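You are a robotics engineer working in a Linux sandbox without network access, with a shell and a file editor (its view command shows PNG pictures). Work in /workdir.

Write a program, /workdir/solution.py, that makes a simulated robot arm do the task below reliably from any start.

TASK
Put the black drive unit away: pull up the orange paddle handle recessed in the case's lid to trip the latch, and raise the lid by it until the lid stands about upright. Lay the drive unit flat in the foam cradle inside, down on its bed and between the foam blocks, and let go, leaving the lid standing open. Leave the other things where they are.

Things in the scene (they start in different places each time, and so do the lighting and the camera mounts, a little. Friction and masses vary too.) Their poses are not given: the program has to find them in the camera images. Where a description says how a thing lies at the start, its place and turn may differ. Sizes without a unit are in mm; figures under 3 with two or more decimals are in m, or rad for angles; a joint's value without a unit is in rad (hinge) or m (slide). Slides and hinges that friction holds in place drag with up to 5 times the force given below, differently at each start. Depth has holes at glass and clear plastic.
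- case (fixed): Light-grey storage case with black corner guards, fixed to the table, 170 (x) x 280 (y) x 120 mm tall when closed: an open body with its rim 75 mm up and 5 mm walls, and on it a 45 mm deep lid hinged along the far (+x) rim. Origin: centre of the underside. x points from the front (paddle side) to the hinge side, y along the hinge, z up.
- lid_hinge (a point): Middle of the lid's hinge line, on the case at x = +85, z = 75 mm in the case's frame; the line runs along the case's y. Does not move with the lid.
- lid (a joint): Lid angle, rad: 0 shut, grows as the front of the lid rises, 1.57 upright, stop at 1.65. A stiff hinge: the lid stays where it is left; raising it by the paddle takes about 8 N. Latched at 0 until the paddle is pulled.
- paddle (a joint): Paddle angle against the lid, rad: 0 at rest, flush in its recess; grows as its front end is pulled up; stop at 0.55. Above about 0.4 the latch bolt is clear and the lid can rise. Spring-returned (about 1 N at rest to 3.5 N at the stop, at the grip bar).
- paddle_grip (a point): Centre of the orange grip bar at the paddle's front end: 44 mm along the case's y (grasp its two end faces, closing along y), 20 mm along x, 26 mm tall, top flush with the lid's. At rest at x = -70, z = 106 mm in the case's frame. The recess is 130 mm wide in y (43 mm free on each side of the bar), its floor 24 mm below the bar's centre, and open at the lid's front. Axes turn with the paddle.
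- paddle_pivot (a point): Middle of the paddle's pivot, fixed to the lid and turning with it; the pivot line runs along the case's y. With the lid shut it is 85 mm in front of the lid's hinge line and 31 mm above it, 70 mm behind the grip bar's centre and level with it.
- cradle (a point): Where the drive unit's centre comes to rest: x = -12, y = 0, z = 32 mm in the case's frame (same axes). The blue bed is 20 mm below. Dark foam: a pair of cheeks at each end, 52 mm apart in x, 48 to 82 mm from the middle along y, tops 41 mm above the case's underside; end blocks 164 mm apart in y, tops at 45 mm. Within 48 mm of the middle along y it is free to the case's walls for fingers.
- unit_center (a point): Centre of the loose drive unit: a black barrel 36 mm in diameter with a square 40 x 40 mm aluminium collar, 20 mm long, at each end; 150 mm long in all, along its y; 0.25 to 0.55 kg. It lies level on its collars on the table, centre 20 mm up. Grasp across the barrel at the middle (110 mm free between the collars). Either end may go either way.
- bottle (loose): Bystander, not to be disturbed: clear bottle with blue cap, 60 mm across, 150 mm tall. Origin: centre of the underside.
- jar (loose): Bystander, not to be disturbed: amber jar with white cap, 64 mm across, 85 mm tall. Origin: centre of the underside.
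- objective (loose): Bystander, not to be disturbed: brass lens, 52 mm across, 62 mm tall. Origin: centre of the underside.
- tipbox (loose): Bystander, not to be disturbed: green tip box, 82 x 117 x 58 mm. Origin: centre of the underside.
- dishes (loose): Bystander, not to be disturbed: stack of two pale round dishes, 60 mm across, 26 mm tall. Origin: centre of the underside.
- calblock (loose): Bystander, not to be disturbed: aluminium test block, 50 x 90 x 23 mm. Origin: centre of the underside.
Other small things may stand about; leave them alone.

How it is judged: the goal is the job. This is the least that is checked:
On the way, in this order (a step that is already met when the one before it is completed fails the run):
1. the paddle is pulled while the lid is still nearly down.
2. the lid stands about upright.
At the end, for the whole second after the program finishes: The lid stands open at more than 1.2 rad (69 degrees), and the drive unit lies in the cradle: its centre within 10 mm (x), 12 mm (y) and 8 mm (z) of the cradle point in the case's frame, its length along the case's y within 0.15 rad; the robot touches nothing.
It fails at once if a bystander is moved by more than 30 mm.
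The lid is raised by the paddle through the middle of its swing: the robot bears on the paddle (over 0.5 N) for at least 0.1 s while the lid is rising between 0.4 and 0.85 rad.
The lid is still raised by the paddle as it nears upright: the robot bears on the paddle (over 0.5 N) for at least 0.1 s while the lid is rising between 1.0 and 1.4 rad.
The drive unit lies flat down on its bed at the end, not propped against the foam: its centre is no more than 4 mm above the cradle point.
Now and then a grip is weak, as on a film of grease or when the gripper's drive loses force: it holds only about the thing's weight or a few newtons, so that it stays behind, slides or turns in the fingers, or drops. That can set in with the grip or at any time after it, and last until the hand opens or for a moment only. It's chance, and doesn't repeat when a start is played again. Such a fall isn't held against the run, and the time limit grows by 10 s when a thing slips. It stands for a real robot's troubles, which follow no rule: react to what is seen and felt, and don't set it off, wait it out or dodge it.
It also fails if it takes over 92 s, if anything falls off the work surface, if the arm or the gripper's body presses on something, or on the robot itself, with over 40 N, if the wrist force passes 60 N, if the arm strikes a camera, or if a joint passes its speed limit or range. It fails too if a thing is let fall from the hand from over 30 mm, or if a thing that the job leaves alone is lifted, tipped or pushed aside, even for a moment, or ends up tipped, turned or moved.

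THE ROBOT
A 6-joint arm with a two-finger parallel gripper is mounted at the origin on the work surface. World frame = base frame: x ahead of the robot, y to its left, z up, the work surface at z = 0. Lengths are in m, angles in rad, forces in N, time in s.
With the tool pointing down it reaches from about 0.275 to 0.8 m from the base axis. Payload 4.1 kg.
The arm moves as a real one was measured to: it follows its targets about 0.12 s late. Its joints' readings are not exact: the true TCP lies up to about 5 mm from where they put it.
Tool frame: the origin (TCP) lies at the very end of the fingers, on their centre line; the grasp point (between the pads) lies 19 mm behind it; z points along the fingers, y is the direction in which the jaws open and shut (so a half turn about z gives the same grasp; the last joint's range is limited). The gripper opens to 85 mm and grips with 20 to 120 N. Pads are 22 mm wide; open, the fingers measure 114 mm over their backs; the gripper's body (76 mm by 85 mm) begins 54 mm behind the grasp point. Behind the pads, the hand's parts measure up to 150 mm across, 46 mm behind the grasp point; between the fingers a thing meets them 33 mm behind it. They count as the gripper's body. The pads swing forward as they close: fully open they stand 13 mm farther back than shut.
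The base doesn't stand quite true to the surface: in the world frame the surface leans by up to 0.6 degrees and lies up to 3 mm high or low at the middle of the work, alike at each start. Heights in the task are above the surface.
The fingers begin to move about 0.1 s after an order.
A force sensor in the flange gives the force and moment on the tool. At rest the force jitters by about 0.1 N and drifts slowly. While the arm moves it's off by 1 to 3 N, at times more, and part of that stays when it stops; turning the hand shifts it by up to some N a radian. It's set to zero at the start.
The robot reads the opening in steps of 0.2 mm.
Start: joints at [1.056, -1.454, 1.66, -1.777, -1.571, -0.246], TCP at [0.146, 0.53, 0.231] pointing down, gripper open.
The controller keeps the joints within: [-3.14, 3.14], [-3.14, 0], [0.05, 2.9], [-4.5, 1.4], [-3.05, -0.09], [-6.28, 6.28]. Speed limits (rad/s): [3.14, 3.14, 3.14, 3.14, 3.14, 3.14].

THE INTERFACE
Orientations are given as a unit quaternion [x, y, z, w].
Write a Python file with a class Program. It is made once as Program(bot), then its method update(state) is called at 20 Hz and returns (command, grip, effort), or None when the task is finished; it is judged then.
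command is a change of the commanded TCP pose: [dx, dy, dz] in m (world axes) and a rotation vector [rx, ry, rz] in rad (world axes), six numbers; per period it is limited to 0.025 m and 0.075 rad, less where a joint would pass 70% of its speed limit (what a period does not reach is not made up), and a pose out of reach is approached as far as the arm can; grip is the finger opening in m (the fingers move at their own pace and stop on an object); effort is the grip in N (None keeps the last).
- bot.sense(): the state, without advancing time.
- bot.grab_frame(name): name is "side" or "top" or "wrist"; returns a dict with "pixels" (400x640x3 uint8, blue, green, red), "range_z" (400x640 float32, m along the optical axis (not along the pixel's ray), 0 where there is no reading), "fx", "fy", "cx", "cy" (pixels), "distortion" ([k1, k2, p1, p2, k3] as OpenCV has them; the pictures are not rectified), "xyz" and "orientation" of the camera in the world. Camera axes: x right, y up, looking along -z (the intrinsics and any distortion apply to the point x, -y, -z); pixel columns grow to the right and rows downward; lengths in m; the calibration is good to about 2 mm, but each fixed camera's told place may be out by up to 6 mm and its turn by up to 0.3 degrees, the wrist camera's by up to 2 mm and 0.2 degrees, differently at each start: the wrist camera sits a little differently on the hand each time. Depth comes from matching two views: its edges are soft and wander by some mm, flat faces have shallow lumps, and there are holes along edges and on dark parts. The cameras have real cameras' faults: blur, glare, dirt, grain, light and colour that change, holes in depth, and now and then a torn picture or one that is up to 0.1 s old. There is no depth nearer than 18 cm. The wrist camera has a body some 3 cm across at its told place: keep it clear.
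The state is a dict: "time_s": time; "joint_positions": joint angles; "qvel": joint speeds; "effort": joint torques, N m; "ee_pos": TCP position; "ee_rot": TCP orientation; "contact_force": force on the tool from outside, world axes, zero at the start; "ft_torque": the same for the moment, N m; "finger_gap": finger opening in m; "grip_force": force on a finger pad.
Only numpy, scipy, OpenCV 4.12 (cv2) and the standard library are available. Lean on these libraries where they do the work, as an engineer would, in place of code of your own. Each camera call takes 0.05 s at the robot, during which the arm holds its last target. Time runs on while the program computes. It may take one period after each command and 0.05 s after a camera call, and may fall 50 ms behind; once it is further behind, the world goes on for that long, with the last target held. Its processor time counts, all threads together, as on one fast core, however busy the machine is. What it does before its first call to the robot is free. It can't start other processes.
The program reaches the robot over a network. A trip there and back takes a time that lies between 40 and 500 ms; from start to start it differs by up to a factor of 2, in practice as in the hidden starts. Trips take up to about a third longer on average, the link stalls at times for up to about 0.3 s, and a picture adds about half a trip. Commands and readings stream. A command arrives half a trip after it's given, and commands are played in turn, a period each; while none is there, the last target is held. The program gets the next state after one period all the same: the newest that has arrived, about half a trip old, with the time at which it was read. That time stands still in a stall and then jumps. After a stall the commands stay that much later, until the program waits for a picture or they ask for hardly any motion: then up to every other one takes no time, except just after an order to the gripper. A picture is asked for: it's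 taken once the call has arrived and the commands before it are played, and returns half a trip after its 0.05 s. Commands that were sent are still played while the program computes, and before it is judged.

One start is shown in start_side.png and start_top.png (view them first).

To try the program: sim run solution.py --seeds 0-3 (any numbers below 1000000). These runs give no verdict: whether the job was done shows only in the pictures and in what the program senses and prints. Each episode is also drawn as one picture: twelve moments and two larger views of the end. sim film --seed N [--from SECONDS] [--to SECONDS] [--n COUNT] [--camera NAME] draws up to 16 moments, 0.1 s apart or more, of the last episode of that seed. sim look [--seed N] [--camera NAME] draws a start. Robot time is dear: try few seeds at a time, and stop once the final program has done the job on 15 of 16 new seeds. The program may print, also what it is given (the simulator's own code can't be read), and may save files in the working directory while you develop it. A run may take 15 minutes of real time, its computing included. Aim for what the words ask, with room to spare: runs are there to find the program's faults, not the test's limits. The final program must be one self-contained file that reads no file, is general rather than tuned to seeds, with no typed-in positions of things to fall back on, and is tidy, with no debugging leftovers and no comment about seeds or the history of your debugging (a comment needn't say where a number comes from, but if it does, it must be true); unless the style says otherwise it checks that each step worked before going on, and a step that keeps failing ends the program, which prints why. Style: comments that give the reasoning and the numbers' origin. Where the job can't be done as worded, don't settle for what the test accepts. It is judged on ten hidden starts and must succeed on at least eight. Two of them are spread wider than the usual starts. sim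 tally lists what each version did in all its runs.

View /workdir/start_side.png

View /workdir/start_top.png

```bash
cd /workdir; ls -la; sim --help; sim run --help; sim film --help; sim look --help; nproc; python3 -c "import sys,numpy,scipy,cv2;print(sys.version,numpy.__version__,scipy.__version__)"
```

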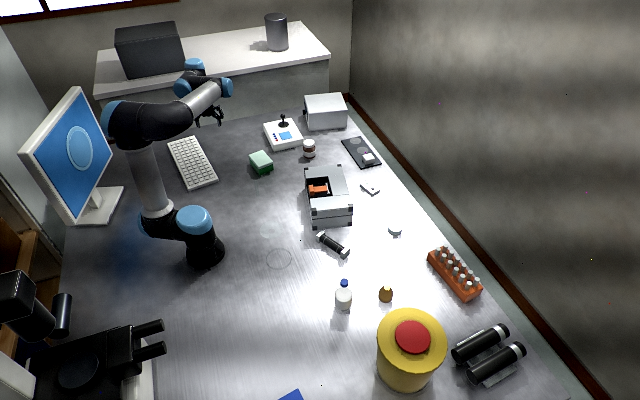

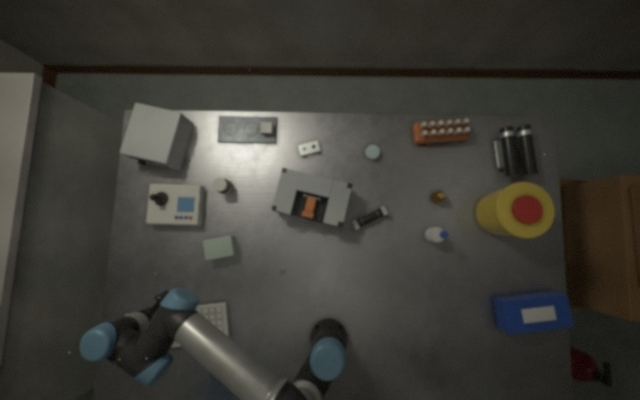

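```text
total 648
drwxr-xr-x  3 agent agent   4096 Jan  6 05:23 .
drwxr-xr-x 23 root  root    4096 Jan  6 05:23 ..
drwxr-xr-x  2 agent agent   4096 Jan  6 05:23 pics
-rw-r--r--  1 agent agent 366236 Jan  1  1970 start_side.png
-rw-r--r--  1 agent agent 278845 Jan  1  1970 start_top.png
usage: sim [-h] {run,look,film,tally} ...

positional arguments:
  {run,look,film,tally}

options:
  -h, --help            show this help message and exit
usage: sim run [-h] [--seeds SEEDS] [--film] program

positional arguments:
  program

options:
  -h, --help     show this help message and exit
  --seeds SEEDS
  --film
usage: sim film [-h] [--seed SEED] [--from START] [--to STOP] [--n N]
                [--camera CAMERA]

options:
  -h, --help       show this help message and exit
  --seed SEED
  --from START
  --to STOP
  --n N
  --camera CAMERA
usage: sim look [-h] [--seed SEED] [--camera CAMERA]

options:
  -h, --help       show this help message and exit
  --seed SEED
  --camera CAMERA
4
3.13.15 (main, Aug  5 2026, 12:25:43) [GCC 15.3.0] 2.3.5 1.16.1
```

```bash
cd /workdir; mkdir -p dev data; cat > dev/probe.py <<'E'
import numpy as np, pickle, time, os
class Program:
    def __init__(s,bot):
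        s.bot=bot
        st=bot.sense(); print(st)
        d={n:bot.grab_frame(n) for n in ("top","side","wrist")}
        d['st']=bot.sense()
        for n in ("top","side","wrist"):
            print(n,{k:v for k,v in d[n].items() if k not in('pixels','range_z')})
        print(d['st']['time_s'])
        k=len(os.listdir('/workdir/data'))
        pickle.dump(d,open('/workdir/data/start%02d.pkl'%k,'wb'))
    def update(s,st): return None
E
sim run dev/probe.py --seeds 0-7; ls data pics
```

```text
seed 0: ran (2.32 s)
  peaks (forces smoothed over 0.04 s; joint_speed as a share of its limit): {'wrist_N': 0.03, 'joint_speed': 0.0}
  printed:
    {'time_s': 0.0, 'joint_positions': array([ 1.055892, -1.4535  ,  1.660008, -1.777296, -1.5708  , -0.246108]), 'qvel': array([ 0.00062137, -0.00012273, -0.00160795, -0.00057445, -0.00107454,
           -0.0002319 ]), 'effort': array([-1.09212291e-01, -2.78763213e+01, -2.26764536e+01, -2.53173950e+00,
           -4.30202644e-03,  7.22965232e-03]), 'ee_pos': array([0.14605175, 0.53023213, 0.23130186]), 'ee_rot': array([ 7.95478214e-01,  6.05982187e-01, -3.10329217e-06,  3.32814737e-06]), 'contact_force': array([0., 0., 0.]), 'ft_torque': array([-3.09023476e-05, -4.34805904e-04,  2.63018613e-04]), 'grip_force': 0.0, 'finger_gap': 0.08542799999999999}
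    top {'fx': 291.11111111111114, 'fy': 291.11111111111114, 'cx': 322.74444444444447, 'cy': 202.83333333333334, 'distortion': array([0., 0., 0., 0., 0.]), 'xyz': array([0.40400886, 0.0123533 , 1.22048748]), 'orientation': array([-0.03953889,  0.04407878,  0.70831955, -0.70340398])}
    side {'fx': 384.2166666666667, 'fy': 384.0944444444445, 'cx': 321.66666666666663, 'cy': 199.23888888888888, 'distortion': array([ 7.630e-03, -4.988e-02, -9.000e-05, -4.700e-04,  3.309e-02]), 'xyz': array([ 0.10192777, -1.05855406,  1.23028244]), 'orientation': array([ 0.37663058, -0.07510951, -0.17608388,  0.90636772])}
    wrist {'fx': 392.58, 'fy': 391.55, 'cx': 317.41, 'cy': 202.84, 'distortion': array([-5.113e-02,  5.475e-02, -3.000e-05,  4.200e-04, -1.768e-02]), 'xyz': array([0.15398489, 0.59912166, 0.37333419]), 'orientation': array([-0.13835396,  0.01839379, -0.13264407,  0.98128762])}
    0.9167
seed 1: ran (2.09 s)
  peaks (forces smoothed over 0.04 s; joint_speed as a share of its limit): {'wrist_N': 0.03, 'joint_speed': 0.0}
  printed:
    {'time_s': 0.0, 'joint_positions': array([ 1.055904, -1.4535  ,  1.659996, -1.777308, -1.5708  , -0.246096]), 'qvel': array([-7.29440457e-05,  3.66710848e-04, -1.45986119e-03, -1.98367534e-04,
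            8.57507238e-04,  6.44162345e-04]), 'effort': array([-1.05329546e-01, -2.78998002e+01, -2.26675919e+01, -2.52908048e+00,
            1.54835792e-02,  1.67413163e-02]), 'ee_pos': array([0.14604909, 0.53024043, 0.23130886]), 'ee_rot': array([ 7.95478214e-01,  6.05982187e-01,  7.92643039e-06, -1.39898168e-06]), 'contact_force': array([0., 0., 0.]), 'ft_torque': array([0.00503965, 0.00335957, 0.00189899]), 'grip_force': 0.0, 'finger_gap': 0.08542799999999999}
    top {'fx': 291.11111111111114, 'fy': 291.11111111111114, 'cx': 322.74444444444447, 'cy': 202.83333333333334, 'distortion': array([0., 0., 0., 0., 0.]), 'xyz': array([0.38569506, 0.02269485, 1.24222618]), 'orientation': array([-0.04359194,  0.04583207,  0.71279928, -0.69851009])}
    side {'fx': 384.2166666666667, 'fy': 384.0944444444445, 'cx': 321.66666666666663, 'cy': 199.23888888888888, 'distortion': array([ 7.630e-03, -4.988e-02, -9.000e-05, -4.700e-04,  3.309e-02]), 'xyz': array([ 0.10119384, -1.04382384,  1.24571979]), 'orientation': array([ 0.37356414, -0.06790901, -0.19283046,  0.90479534])}
    wrist {'fx': 392.58, 'fy': 391.55, 'cx': 317.41, 'cy': 202.84, 'distortion': array([-5.113e-02,  5.475e-02, -3.000e-05,  4.200e-04, -1.768e-02]), 'xyz': array([0.15398373, 0.5991221 , 0.37333337]), 'orientation': array([-0.13835391,  0.01839374, -0.13264406,  0.98128763])}
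    0.725
seed 2: ran (2.32 s)
  peaks (forces smoothed over 0.04 s; joint_speed as a share of its limit): {'wrist_N': 0.03, 'joint_speed': 0.0}
  printed:
    {'time_s': 0.0, 'joint_positions': array([ 1.055904, -1.4535  ,  1.660008, -1.777296, -1.5708  , -0.246096]), 'qvel': array([-1.98150067e-04, -2.60154605e-04,  3.59936171e-05,  2.05675426e-04,
            3.71008809e-04, -9.70165602e-04]), 'effort': array([-1.09147969e-01, -2.79155830e+01, -2.26771533e+01, -2.53209644e+00,
           -2.67736279e-03, -1.28298420e-02]), 'ee_pos': array([0.14604539, 0.53023388, 0.23130186]), 'ee_rot': array([ 7.95478214e-01,  6.05982187e-01, -3.10325223e-06,  3.32818461e-06]), 'contact_force': array([0., 0., 0.]), 'ft_torque': array([-7.73643096e-05,  7.32150702e-04,  5.52110050e-04]), 'grip_force': 0.0, 'finger_gap': 0.08542799999999999}
    top {'fx': 291.11111111111114, 'fy': 291.11111111111114, 'cx': 322.74444444444447, 'cy': 202.83333333333334, 'distortion': array([0., 0., 0., 0., 0.]), 'xyz': array([0.39698731, 0.03919691, 1.2489966 ]), 'orientation': array([ 0.03252005, -0.05364995, -0.7007305 ,  0.71066229])}
    side {'fx': 384.2166666666667, 'fy': 384.0944444444445, 'cx': 321.66666666666663, 'cy': 199.23888888888888, 'distortion': array([ 7.630e-03, -4.988e-02, -9.000e-05, -4.700e-04,  3.309e-02]), 'xyz': array([ 0.09833071, -1.04065952,  1.26791895]), 'orientation': array([ 0.36579833, -0.07870121, -0.18551498,  0.90861537])}
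    wrist {'fx': 392.58, 'fy': 391.55, 'cx': 317.41, 'cy': 202.84, 'distortion': array([-5.113e-02,  5.475e-02, -3.000e-05,  4.200e-04, -1.768e-02]), 'xyz': array([0.15398608, 0.59912157, 0.37333415]), 'orientation': array([-0.13835394,  0.0183938 , -0.13264407,  0.98128763])}
    0.925
seed 3: ran (2.2 s)
  peaks (forces smoothed over 0.04 s; joint_speed as a share of its limit): {'wrist_N': 0.03, 'joint_speed': 0.0}
  printed:
    {'time_s': 0.0, 'joint_positions': array([ 1.055904, -1.4535  ,  1.659996, -1.777296, -1.5708  , -0.246096]), 'qvel': array([-0.0003635 ,  0.00069137, -0.00049261,  0.00040554, -0.00043571,
           -0.00073438]), 'effort': array([-1.24133786e-01, -2.79420997e+01, -2.26811871e+01, -2.51200889e+00,
            5.77177399e-03, -2.49999316e-03]), 'ee_pos': array([0.14604748, 0.53023758, 0.23130766]), 'ee_rot': array([7.95478214e-01, 6.05982187e-01, 2.41158908e-06, 9.64601464e-07]), 'contact_force': array([0., 0., 0.]), 'ft_torque': array([-0.00396743,  0.00062141,  0.00302448]), 'grip_force': 0.0, 'finger_gap': 0.08542799999999999}
    top {'fx': 291.11111111111114, 'fy': 291.11111111111114, 'cx': 322.74444444444447, 'cy': 202.83333333333334, 'distortion': array([0., 0., 0., 0., 0.]), 'xyz': array([0.41106365, 0.02319286, 1.24769694]), 'orientation': array([ 0.03450855, -0.03094489, -0.69813228,  0.71446686])}
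    side {'fx': 384.2166666666667, 'fy': 384.0944444444445, 'cx': 321.66666666666663, 'cy': 199.23888888888888, 'distortion': array([ 7.630e-03, -4.988e-02, -9.000e-05, -4.700e-04,  3.309e-02]), 'xyz': array([ 0.08147677, -1.03469694,  1.23095806]), 'orientation': array([ 0.37245641, -0.0791122 , -0.18222865,  0.90653748])}
    wrist {'fx': 392.58, 'fy': 391.55, 'cx': 317.41, 'cy': 202.84, 'distortion': array([-5.113e-02,  5.475e-02, -3.000e-05,  4.200e-04, -1.768e-02]), 'xyz': array([0.15398567, 0.59912182, 0.37333339]), 'orientation': array([-0.13835398,  0.01839374, -0.13264411,  0.98128762])}
    0.825
seed 4: ran (2.22 s)
  peaks (forces smoothed over 0.04 s; joint_speed as a share of its limit): {'wrist_N': 0.03, 'joint_speed': 0.0}
  printed:
    {'time_s': 0.0, 'joint_positions': array([ 1.055904, -1.4535  ,  1.659996, -1.777296, -1.5708  , -0.246096]), 'qvel': array([ 9.55942104e-06,  4.27474023e-04, -8.88066856e-04, -6.04747649e-04,
           -7.00772587e-04,  6.93348848e-06]), 'effort': array([-1.12270521e-01, -2.79294753e+01, -2.26812673e+01, -2.52499603e+00,
           -1.86899517e-02, -9.73029705e-03]), 'ee_pos': array([0.14604748, 0.53023758, 0.23130766]), 'ee_rot': array([7.95478214e-01, 6.05982187e-01, 2.41158908e-06, 9.64601464e-07]), 'contact_force': array([0., 0., 0.]), 'ft_torque': array([ 0.00070379, -0.00131633,  0.00615976]), 'grip_force': 0.0, 'finger_gap': 0.08542799999999999}
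    top {'fx': 291.11111111111114, 'fy': 291.11111111111114, 'cx': 322.74444444444447, 'cy': 202.83333333333334, 'distortion': array([0., 0., 0., 0., 0.]), 'xyz': array([0.38824726, 0.01037192, 1.24333652]), 'orientation': array([ 0.05110712, -0.04170836, -0.70119543,  0.70991087])}
    side {'fx': 384.2166666666667, 'fy': 384.0944444444445, 'cx': 321.66666666666663, 'cy': 199.23888888888888, 'distortion': array([ 7.630e-03, -4.988e-02, -9.000e-05, -4.700e-04,  3.309e-02]), 'xyz': array([ 0.1165425 , -1.0720349 ,  1.26010267]), 'orientation': array([ 0.37231934, -0.06549636, -0.16425021,  0.91110395])}
    wrist {'fx': 392.58, 'fy': 391.55, 'cx': 317.41, 'cy': 202.84, 'distortion': array([-5.113e-02,  5.475e-02, -3.000e-05,  4.200e-04, -1.768e-02]), 'xyz': array([0.15398226, 0.5991223 , 0.373333  ]), 'orientation': array([-0.13835399,  0.01839381, -0.13264413,  0.98128761])}
    0.825
seed 5: ran (2.05 s)
  peaks (forces smoothed over 0.04 s; joint_speed as a share of its limit): {'wrist_N': 0.03, 'joint_speed': 0.0}
  printed:
    {'time_s': 0.0, 'joint_positions': array([ 1.055904, -1.4535  ,  1.659996, -1.777308, -1.5708  , -0.246108]), 'qvel': array([ 3.92117031e-04,  1.24935064e-03, -1.09197588e-03, -1.05271175e-03,
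            7.20789958e-05, -2.47683892e-04]), 'effort': array([-1.10499467e-01, -2.79622913e+01, -2.26992011e+01, -2.51674350e+00,
           -2.34955386e-02,  8.40352770e-03]), 'ee_pos': array([0.14604909, 0.53024043, 0.23130886]), 'ee_rot': array([ 7.95474578e-01,  6.05986960e-01,  7.92643878e-06, -1.39893413e-06]), 'contact_force': array([0., 0., 0.]), 'ft_torque': array([-0.00592809, -0.00208498, -0.00050575]), 'grip_force': 0.0, 'finger_gap': 0.08542799999999999}
    top {'fx': 291.11111111111114, 'fy': 291.11111111111114, 'cx': 322.74444444444447, 'cy': 202.83333333333334, 'distortion': array([0., 0., 0., 0., 0.]), 'xyz': array([0.39742627, 0.03389778, 1.23189397]), 'orientation': array([-0.03224133,  0.04766199,  0.71115037, -0.70068109])}
    side {'fx': 384.2166666666667, 'fy': 384.0944444444445, 'cx': 321.66666666666663, 'cy': 199.23888888888888, 'distortion': array([ 7.630e-03, -4.988e-02, -9.000e-05, -4.700e-04,  3.309e-02]), 'xyz': array([ 0.083536  , -1.04636051,  1.2497814 ]), 'orientation': array([ 0.37863425, -0.07045745, -0.1949824 ,  0.90202756])}
    wrist {'fx': 392.58, 'fy': 391.55, 'cx': 317.41, 'cy': 202.84, 'distortion': array([-5.113e-02,  5.475e-02, -3.000e-05,  4.200e-04, -1.768e-02]), 'xyz': array([0.15398699, 0.59912133, 0.37333454]), 'orientation': array([-0.13835401,  0.0183938 , -0.13264405,  0.98128762])}
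    0.7
seed 6: ran (2.19 s)
  peaks (forces smoothed over 0.04 s; joint_speed as a share of its limit): {'wrist_N': 0.03, 'joint_speed': 0.0}
  printed:
    {'time_s': 0.0, 'joint_positions': array([ 1.055892, -1.4535  ,  1.659996, -1.777296, -1.5708  , -0.246096]), 'qvel': array([-4.23482102e-04,  1.05536472e-03, -5.28517006e-04, -6.84023761e-04,
           -5.59021203e-04,  8.18381231e-05]), 'effort': array([-1.17838170e-01, -2.79313651e+01, -2.26783380e+01, -2.50821687e+00,
            1.44582999e-02,  8.07403579e-03]), 'ee_pos': array([0.14605384, 0.53023583, 0.23130766]), 'ee_rot': array([7.95481850e-01, 6.05977414e-01, 2.41158329e-06, 9.64615934e-07]), 'contact_force': array([0., 0., 0.]), 'ft_torque': array([ 0.00073323, -0.00396717,  0.00273551]), 'grip_force': 0.0, 'finger_gap': 0.08542799999999999}
    top {'fx': 291.11111111111114, 'fy': 291.11111111111114, 'cx': 322.74444444444447, 'cy': 202.83333333333334, 'distortion': array([0., 0., 0., 0., 0.]), 'xyz': array([0.42430927, 0.00795575, 1.23423747]), 'orientation': array([ 0.03449566, -0.03747344, -0.70239632,  0.70996141])}
    side {'fx': 384.2166666666667, 'fy': 384.0944444444445, 'cx': 321.66666666666663, 'cy': 199.23888888888888, 'distortion': array([ 7.630e-03, -4.988e-02, -9.000e-05, -4.700e-04,  3.309e-02]), 'xyz': array([ 0.10216611, -1.05645158,  1.24378994]), 'orientation': array([ 0.37657177, -0.0790534 , -0.16187686,  0.90870245])}
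    wrist {'fx': 392.58, 'fy': 391.55, 'cx': 317.41, 'cy': 202.84, 'distortion': array([-5.113e-02,  5.475e-02, -3.000e-05,  4.200e-04, -1.768e-02]), 'xyz': array([0.15398407, 0.59912214, 0.37333316]), 'orientation': array([-0.13835395,  0.01839371, -0.13264395,  0.98128764])}
    0.8167
seed 7: ran (2.08 s)
  peaks (forces smoothed over 0.04 s; joint_speed as a share of its limit): {'wrist_N': 0.03, 'joint_speed': 0.0}
  printed:
    {'time_s': 0.0, 'joint_positions': array([ 1.055904, -1.4535  ,  1.659996, -1.777308, -1.5708  , -0.246108]), 'qvel': array([-2.81079682e-04,  2.27647431e-04, -5.49434443e-04, -6.61596844e-05,
            5.95168311e-04, -8.12265435e-04]), 'effort': array([-1.12735442e-01, -2.79111780e+01, -2.26928505e+01, -2.49114139e+00,
           -1.63968210e-02, -2.48324867e-02]), 'ee_pos': array([0.14604909, 0.53024043, 0.23130886]), 'ee_rot': array([ 7.95474578e-01,  6.05986960e-01,  7.92643878e-06, -1.39893413e-06]), 'contact_force': array([0., 0., 0.]), 'ft_torque': array([ 0.00467502, -0.00162951, -0.00431646]), 'grip_force': 0.0, 'finger_gap': 0.08542799999999999}
    top {'fx': 291.11111111111114, 'fy': 291.11111111111114, 'cx': 322.74444444444447, 'cy': 202.83333333333334, 'distortion': array([0., 0., 0., 0., 0.]), 'xyz': array([0.38472606, 0.01377019, 1.22502467]), 'orientation': array([ 0.05057292, -0.04254485, -0.6955753 ,  0.71540709])}
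    side {'fx': 384.2166666666667, 'fy': 384.0944444444445, 'cx': 321.66666666666663, 'cy': 199.23888888888888, 'distortion': array([ 7.630e-03, -4.988e-02, -9.000e-05, -4.700e-04,  3.309e-02]), 'xyz': array([ 0.08428792, -1.0621182 ,  1.25008805]), 'orientation': array([ 0.3757309 , -0.06587459, -0.18980862,  0.90468752])}
    wrist {'fx': 392.58, 'fy': 391.55, 'cx': 317.41, 'cy': 202.84, 'distortion': array([-5.113e-02,  5.475e-02, -3.000e-05,  4.200e-04, -1.768e-02]), 'xyz': array([0.15398131, 0.59912313, 0.37333104]), 'orientation': array([-0.13835398,  0.01839384, -0.13264396,  0.98128763])}
    0.6917
8 run
data:
start00.pkl
start01.pkl
start02.pkl
start03.pkl
start04.pkl
start05.pkl
start06.pkl
start07.pkl

pics:
```

```bash
cd /workdir; cat > dev/v.py <<'E'
import pickle,cv2,numpy as np,glob
ims=[];ds=[]
for f in sorted(glob.glob('data/start*.pkl')):
    d=pickle.load(open(f,'rb'))
    t=d['top']; ims.append(cv2.resize(t['pixels'][90:330,160:480],None,fx=1.5,fy=1.5))
    z=t['range_z']; 
    from scipy.spatial.transform import Rotation as R
    u,v=np.meshgrid(np.arange(640),np.arange(400))
    P=np.stack([(u-t['cx'])/t['fx']*z,-(v-t['cy'])/t['fy']*z,-z],-1)@R.from_quat(t['orientation']).as_matrix().T+t['xyz']
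    h=cv2.applyColorMap(np.clip((P[...,2]+.02)/.17*255,0,255).astype(np.uint8),cv2.COLORMAP_TURBO);h[z==0]=0
    ds.append(cv2.resize(h[90:330,160:480],None,fx=1.5,fy=1.5))
g=lambda a:np.vstack([np.hstack(a[:4]),np.hstack(a[4:8])])
cv2.imwrite('pics/tops.png',np.vstack([g(ims),g(ds)]))
cv2.imwrite('pics/w.png',np.hstack([d['wrist']['pixels'],d['side']['pixels']]))
E
python3 dev/v.py
```

View /workdir/pics/tops.png

View /workdir/pics/w.png

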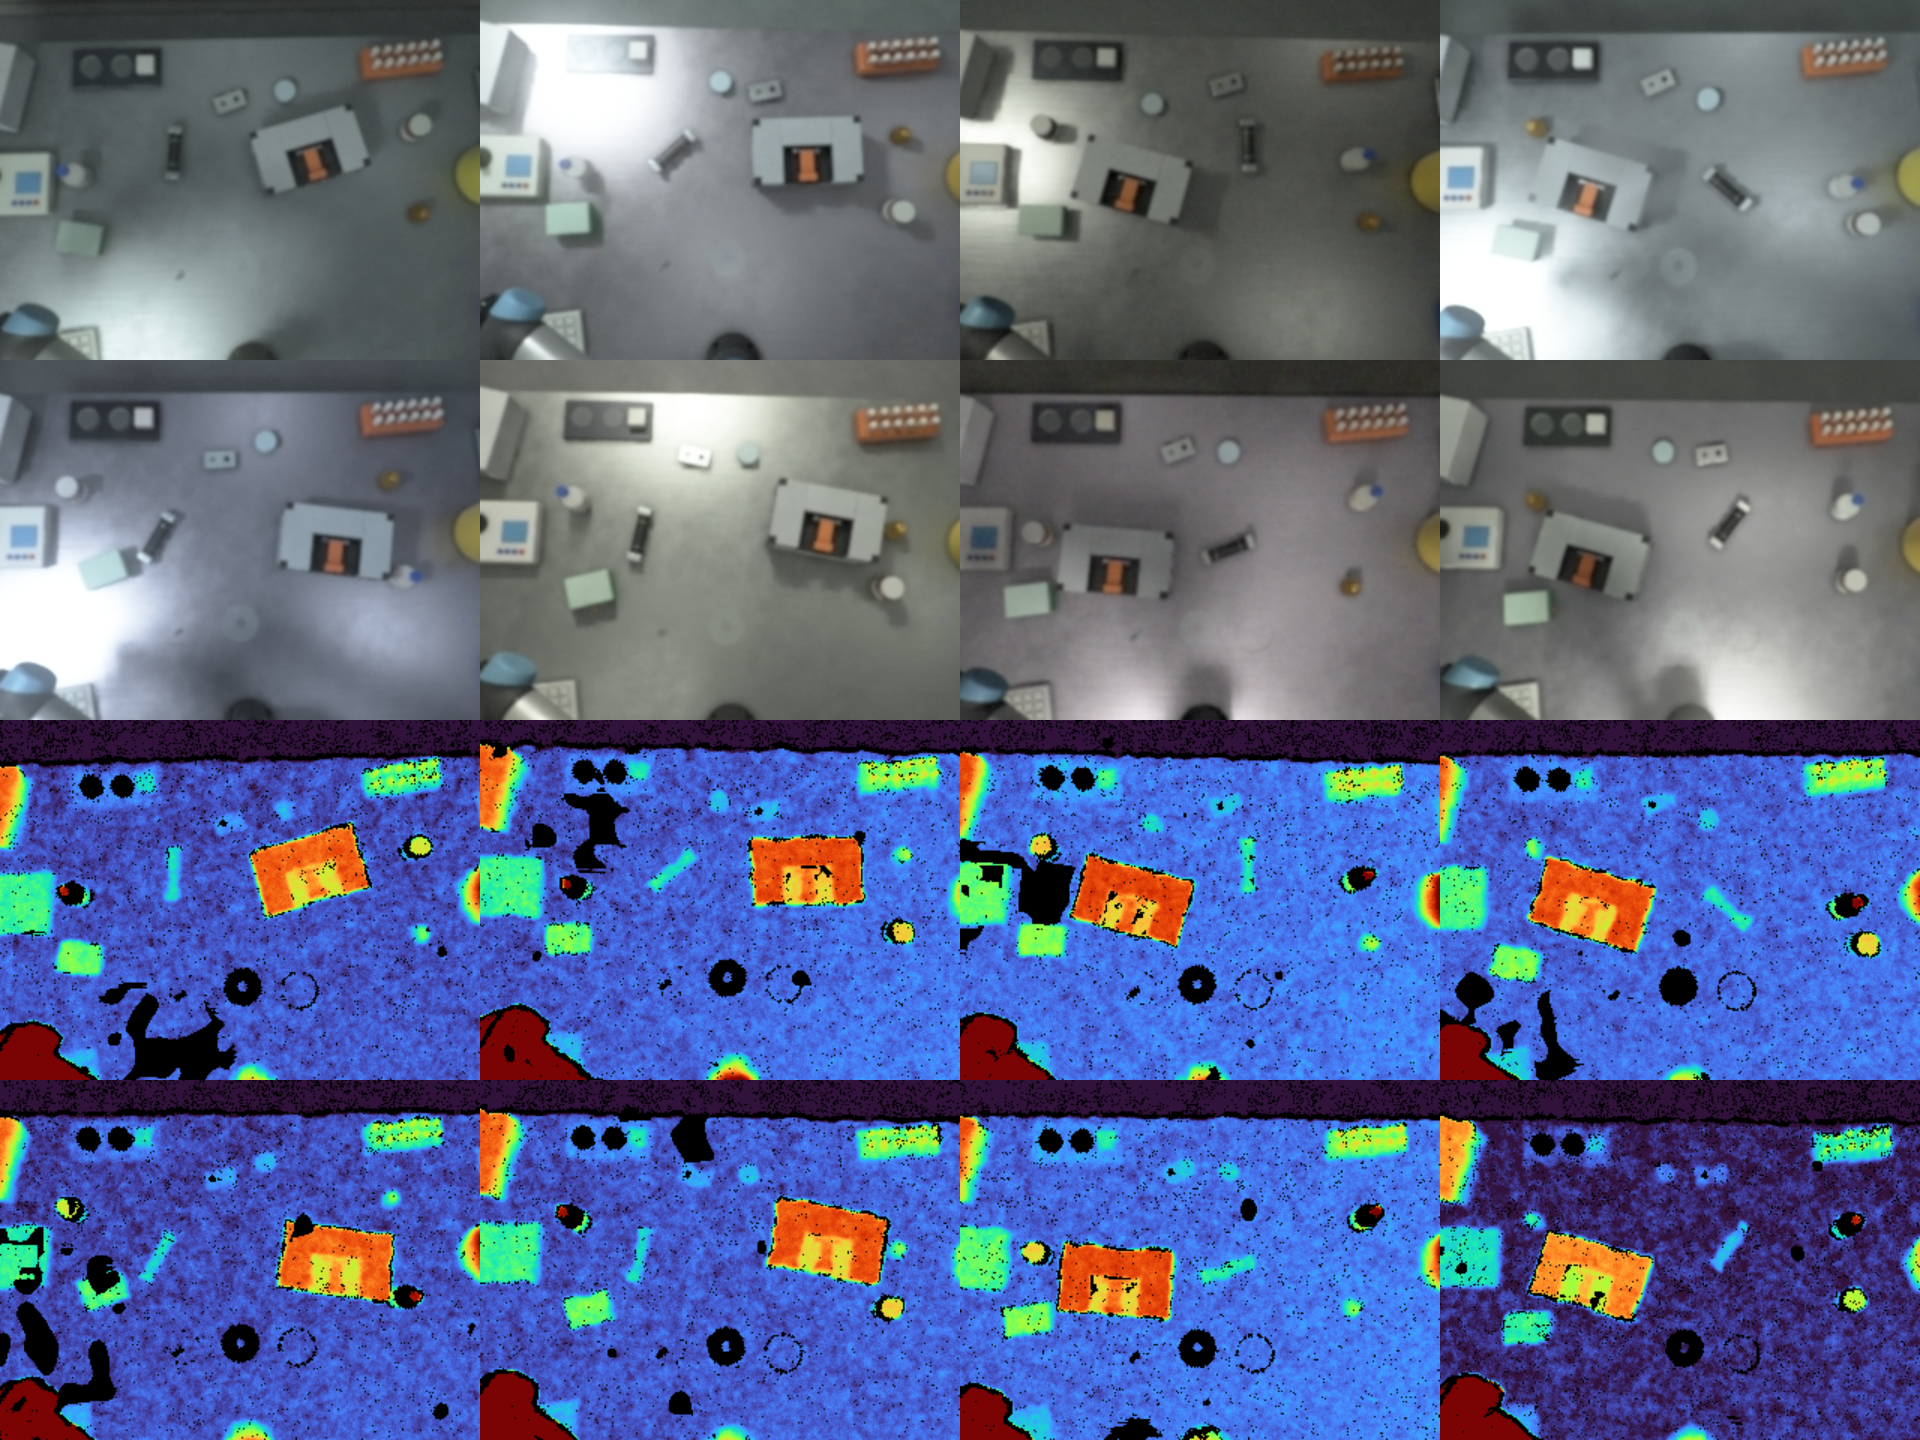

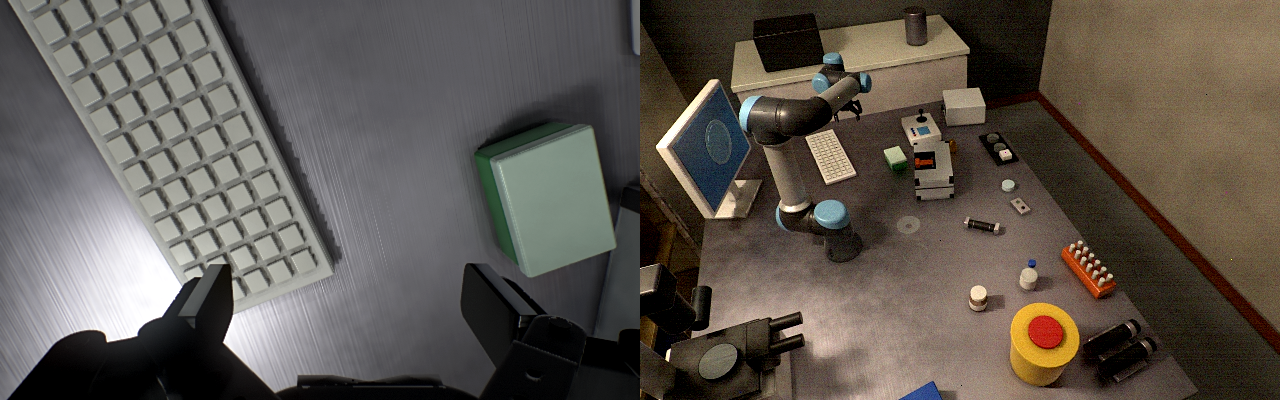

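```bash
cd /workdir; cat > dev/kin.py <<'E'
import numpy as np,pickle
from scipy.spatial.transform import Rotation as R
from scipy.optimize import least_squares
D=[.1625,0,0,.1333,.0997,.0996];A=[0,-.425,-.3922,0,0,0];AL=[np.pi/2,0,0,np.pi/2,-np.pi/2,0]
def fk(q,all=False):
    T=np.diag([-1.,-1,1,1]);o=[]
    for t,d,a,al in zip(q,D,A,AL):
        c,s,ca,sa=np.cos(t),np.sin(t),np.cos(al),np.sin(al)
        T=T@np.array([[c,-s*ca,s*sa,a*c],[s,c*ca,-c*sa,a*s],[0,sa,ca,d],[0,0,0,1]]);o.append(T)
    return o if all else T
if __name__=='__main__':
    d=pickle.load(open('data/start00.pkl','rb'));st=d['st']
    T=fk(st['joint_positions']);Re=R.from_quat(st['ee_rot']).as_matrix()
    print(T, T[:3,:3].T@(st['ee_pos']-T[:3,3]),T[:3,:3].T@Re)
    w=d['wrist'];print(Re.T@(w['xyz']-st['ee_pos']),Re.T@R.from_quat(w['orientation']).as_matrix())
E
python3 dev/kin.py
cat > dev/coarse.py <<'E'
import pickle,cv2,numpy as np,glob
from scipy.spatial.transform import Rotation as R
for f in sorted(glob.glob('data/start*.pkl')):
    t=pickle.load(open(f,'rb'))['top'];z=t['range_z']
    u,v=np.meshgrid(np.arange(640),np.arange(400))
    P=np.stack([(u-t['cx'])/t['fx']*z,-(v-t['cy'])/t['fy']*z,-z],-1)@R.from_quat(t['orientation']).as_matrix().T+t['xyz']
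    roi=(z>0)&(P[...,0]>.2)&(P[...,0]<.8)&(abs(P[...,1])<.55)
    m=roi&(abs(P[...,2])<.03)
    for i in range(3):
        c=np.linalg.lstsq(np.c_[P[m][:,:2],np.ones(m.sum())],P[m][:,2],rcond=None)[0]
        h=P[...,2]-P[...,:2]@c[:2]-c[2]; m=roi&(abs(h)<.008)
    print(f,c.round(4),h[m].std())
    for lo,hi in((.1,.14),(.02,.06)):
        n,l=cv2.connectedComponents((roi&(h>lo)&(h<hi)).astype(np.uint8))
        for i in range(1,n):
            if (l==i).sum()>150:
                r=cv2.minAreaRect(P[l==i][:,:2].astype(np.float32)); print('  ',lo,(l==i).sum(),np.round(r[0],3),np.round(r[1],3),round(r[2]),np.median(h[l==i]).round(3))
E
python3 dev/coarse.py
```

```text
[[ 9.64091256e-01 -2.65571178e-01  1.09150894e-05  1.46605101e-01]
 [-2.65571179e-01 -9.64091256e-01  1.18322701e-05  5.29802935e-01]
 [ 7.38083234e-06 -1.43061213e-05 -1.00000000e+00  4.04567851e-01]
 [ 0.00000000e+00  0.00000000e+00  0.00000000e+00  1.00000000e+00]] [-0.00065351 -0.00027165  0.17325899] [[ 1.12351112e-15  1.00000000e+00  7.30205565e-17]
 [-1.00000000e+00  1.08455926e-15 -1.49323844e-16]
 [-1.70702567e-16 -8.32783085e-17  1.00000000e+00]]
[ 0.06851746 -0.01064222 -0.1420236 ] [[ 1.63354809e-04  9.61035965e-01  2.76423313e-01]
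 [ 9.99999808e-01  8.07913111e-06 -6.19047328e-04]
 [-5.97160006e-04  2.76423361e-01 -9.61035779e-01]]
data/start00.pkl [-0.0058  0.0003 -0.0016] 0.0036707485762485885
   0.1 2304 [ 0.584 -0.158] [0.173 0.286] 15 0.119
   0.02 285 [0.593 0.221] [0.043 0.156] 88 0.034
   0.02 515 [0.361 0.475] [0.132 0.095] 80 0.054
data/start01.pkl [-0.0043 -0.0069  0.0022] 0.0036792581502733492
   0.1 2330 [ 0.575 -0.184] [0.174 0.285] 2 0.119
   0.02 290 [0.576 0.18 ] [0.039 0.157] 42 0.034
   0.02 475 [0.38  0.463] [0.091 0.135] 8 0.054
data/start02.pkl [-0.0021 -0.0034  0.0054] 0.0036536057807463507
   0.1 2341 [0.507 0.195] [0.285 0.169] 77 0.118
   0.02 261 [ 0.62 -0.12] [0.159 0.043] 3 0.034
   0.02 605 [0.402 0.448] [0.09  0.134] 1 0.054
data/start03.pkl [-0.0042 -0.0028  0.003 ] 0.0036373735157367412
   0.1 2466 [0.501 0.244] [0.282 0.169] 73 0.118
   0.02 299 [ 0.495 -0.112] [0.151 0.044] 48 0.035
   0.02 562 [0.349 0.462] [0.136 0.093] 82 0.054
data/start04.pkl [-0.0039 -0.0032 -0.0034] 0.0036451544492254596
   0.1 2270 [ 0.492 -0.233] [0.288 0.173] 82 0.118
   0.02 276 [0.521 0.246] [0.043 0.153] 64 0.034
   0.02 384 [0.431 0.396] [0.094 0.131] 18 0.052
data/start05.pkl [-0.0001 -0.0046 -0.002 ] 0.003674658487659043
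   0.1 2497 [ 0.566 -0.237] [0.287 0.179] 81 0.119
   0.02 259 [0.524 0.267] [0.043 0.155] 78 0.032
   0.02 493 [0.369 0.399] [0.093 0.134] 14 0.054
data/start06.pkl [-0.0026 -0.0056  0.0052] 0.0036250056924397437
   0.1 2246 [0.459 0.233] [0.281 0.171] 87 0.118
   0.1 220 [0.417 0.234] [0.058 0.088] 86 0.108
   0.02 296 [ 0.492 -0.06 ] [0.044 0.154] 19 0.033
   0.02 552 [0.35  0.483] [0.086 0.139] 9 0.053
data/start07.pkl [-0.0052 -0.0013 -0.0116] 0.003690771512867115
   0.1 2060 [0.471 0.276] [0.284 0.169] 75 0.119
   0.02 273 [ 0.566 -0.101] [0.039 0.156] 55 0.033
   0.02 540 [0.326 0.466] [0.14  0.096] 88 0.054
```

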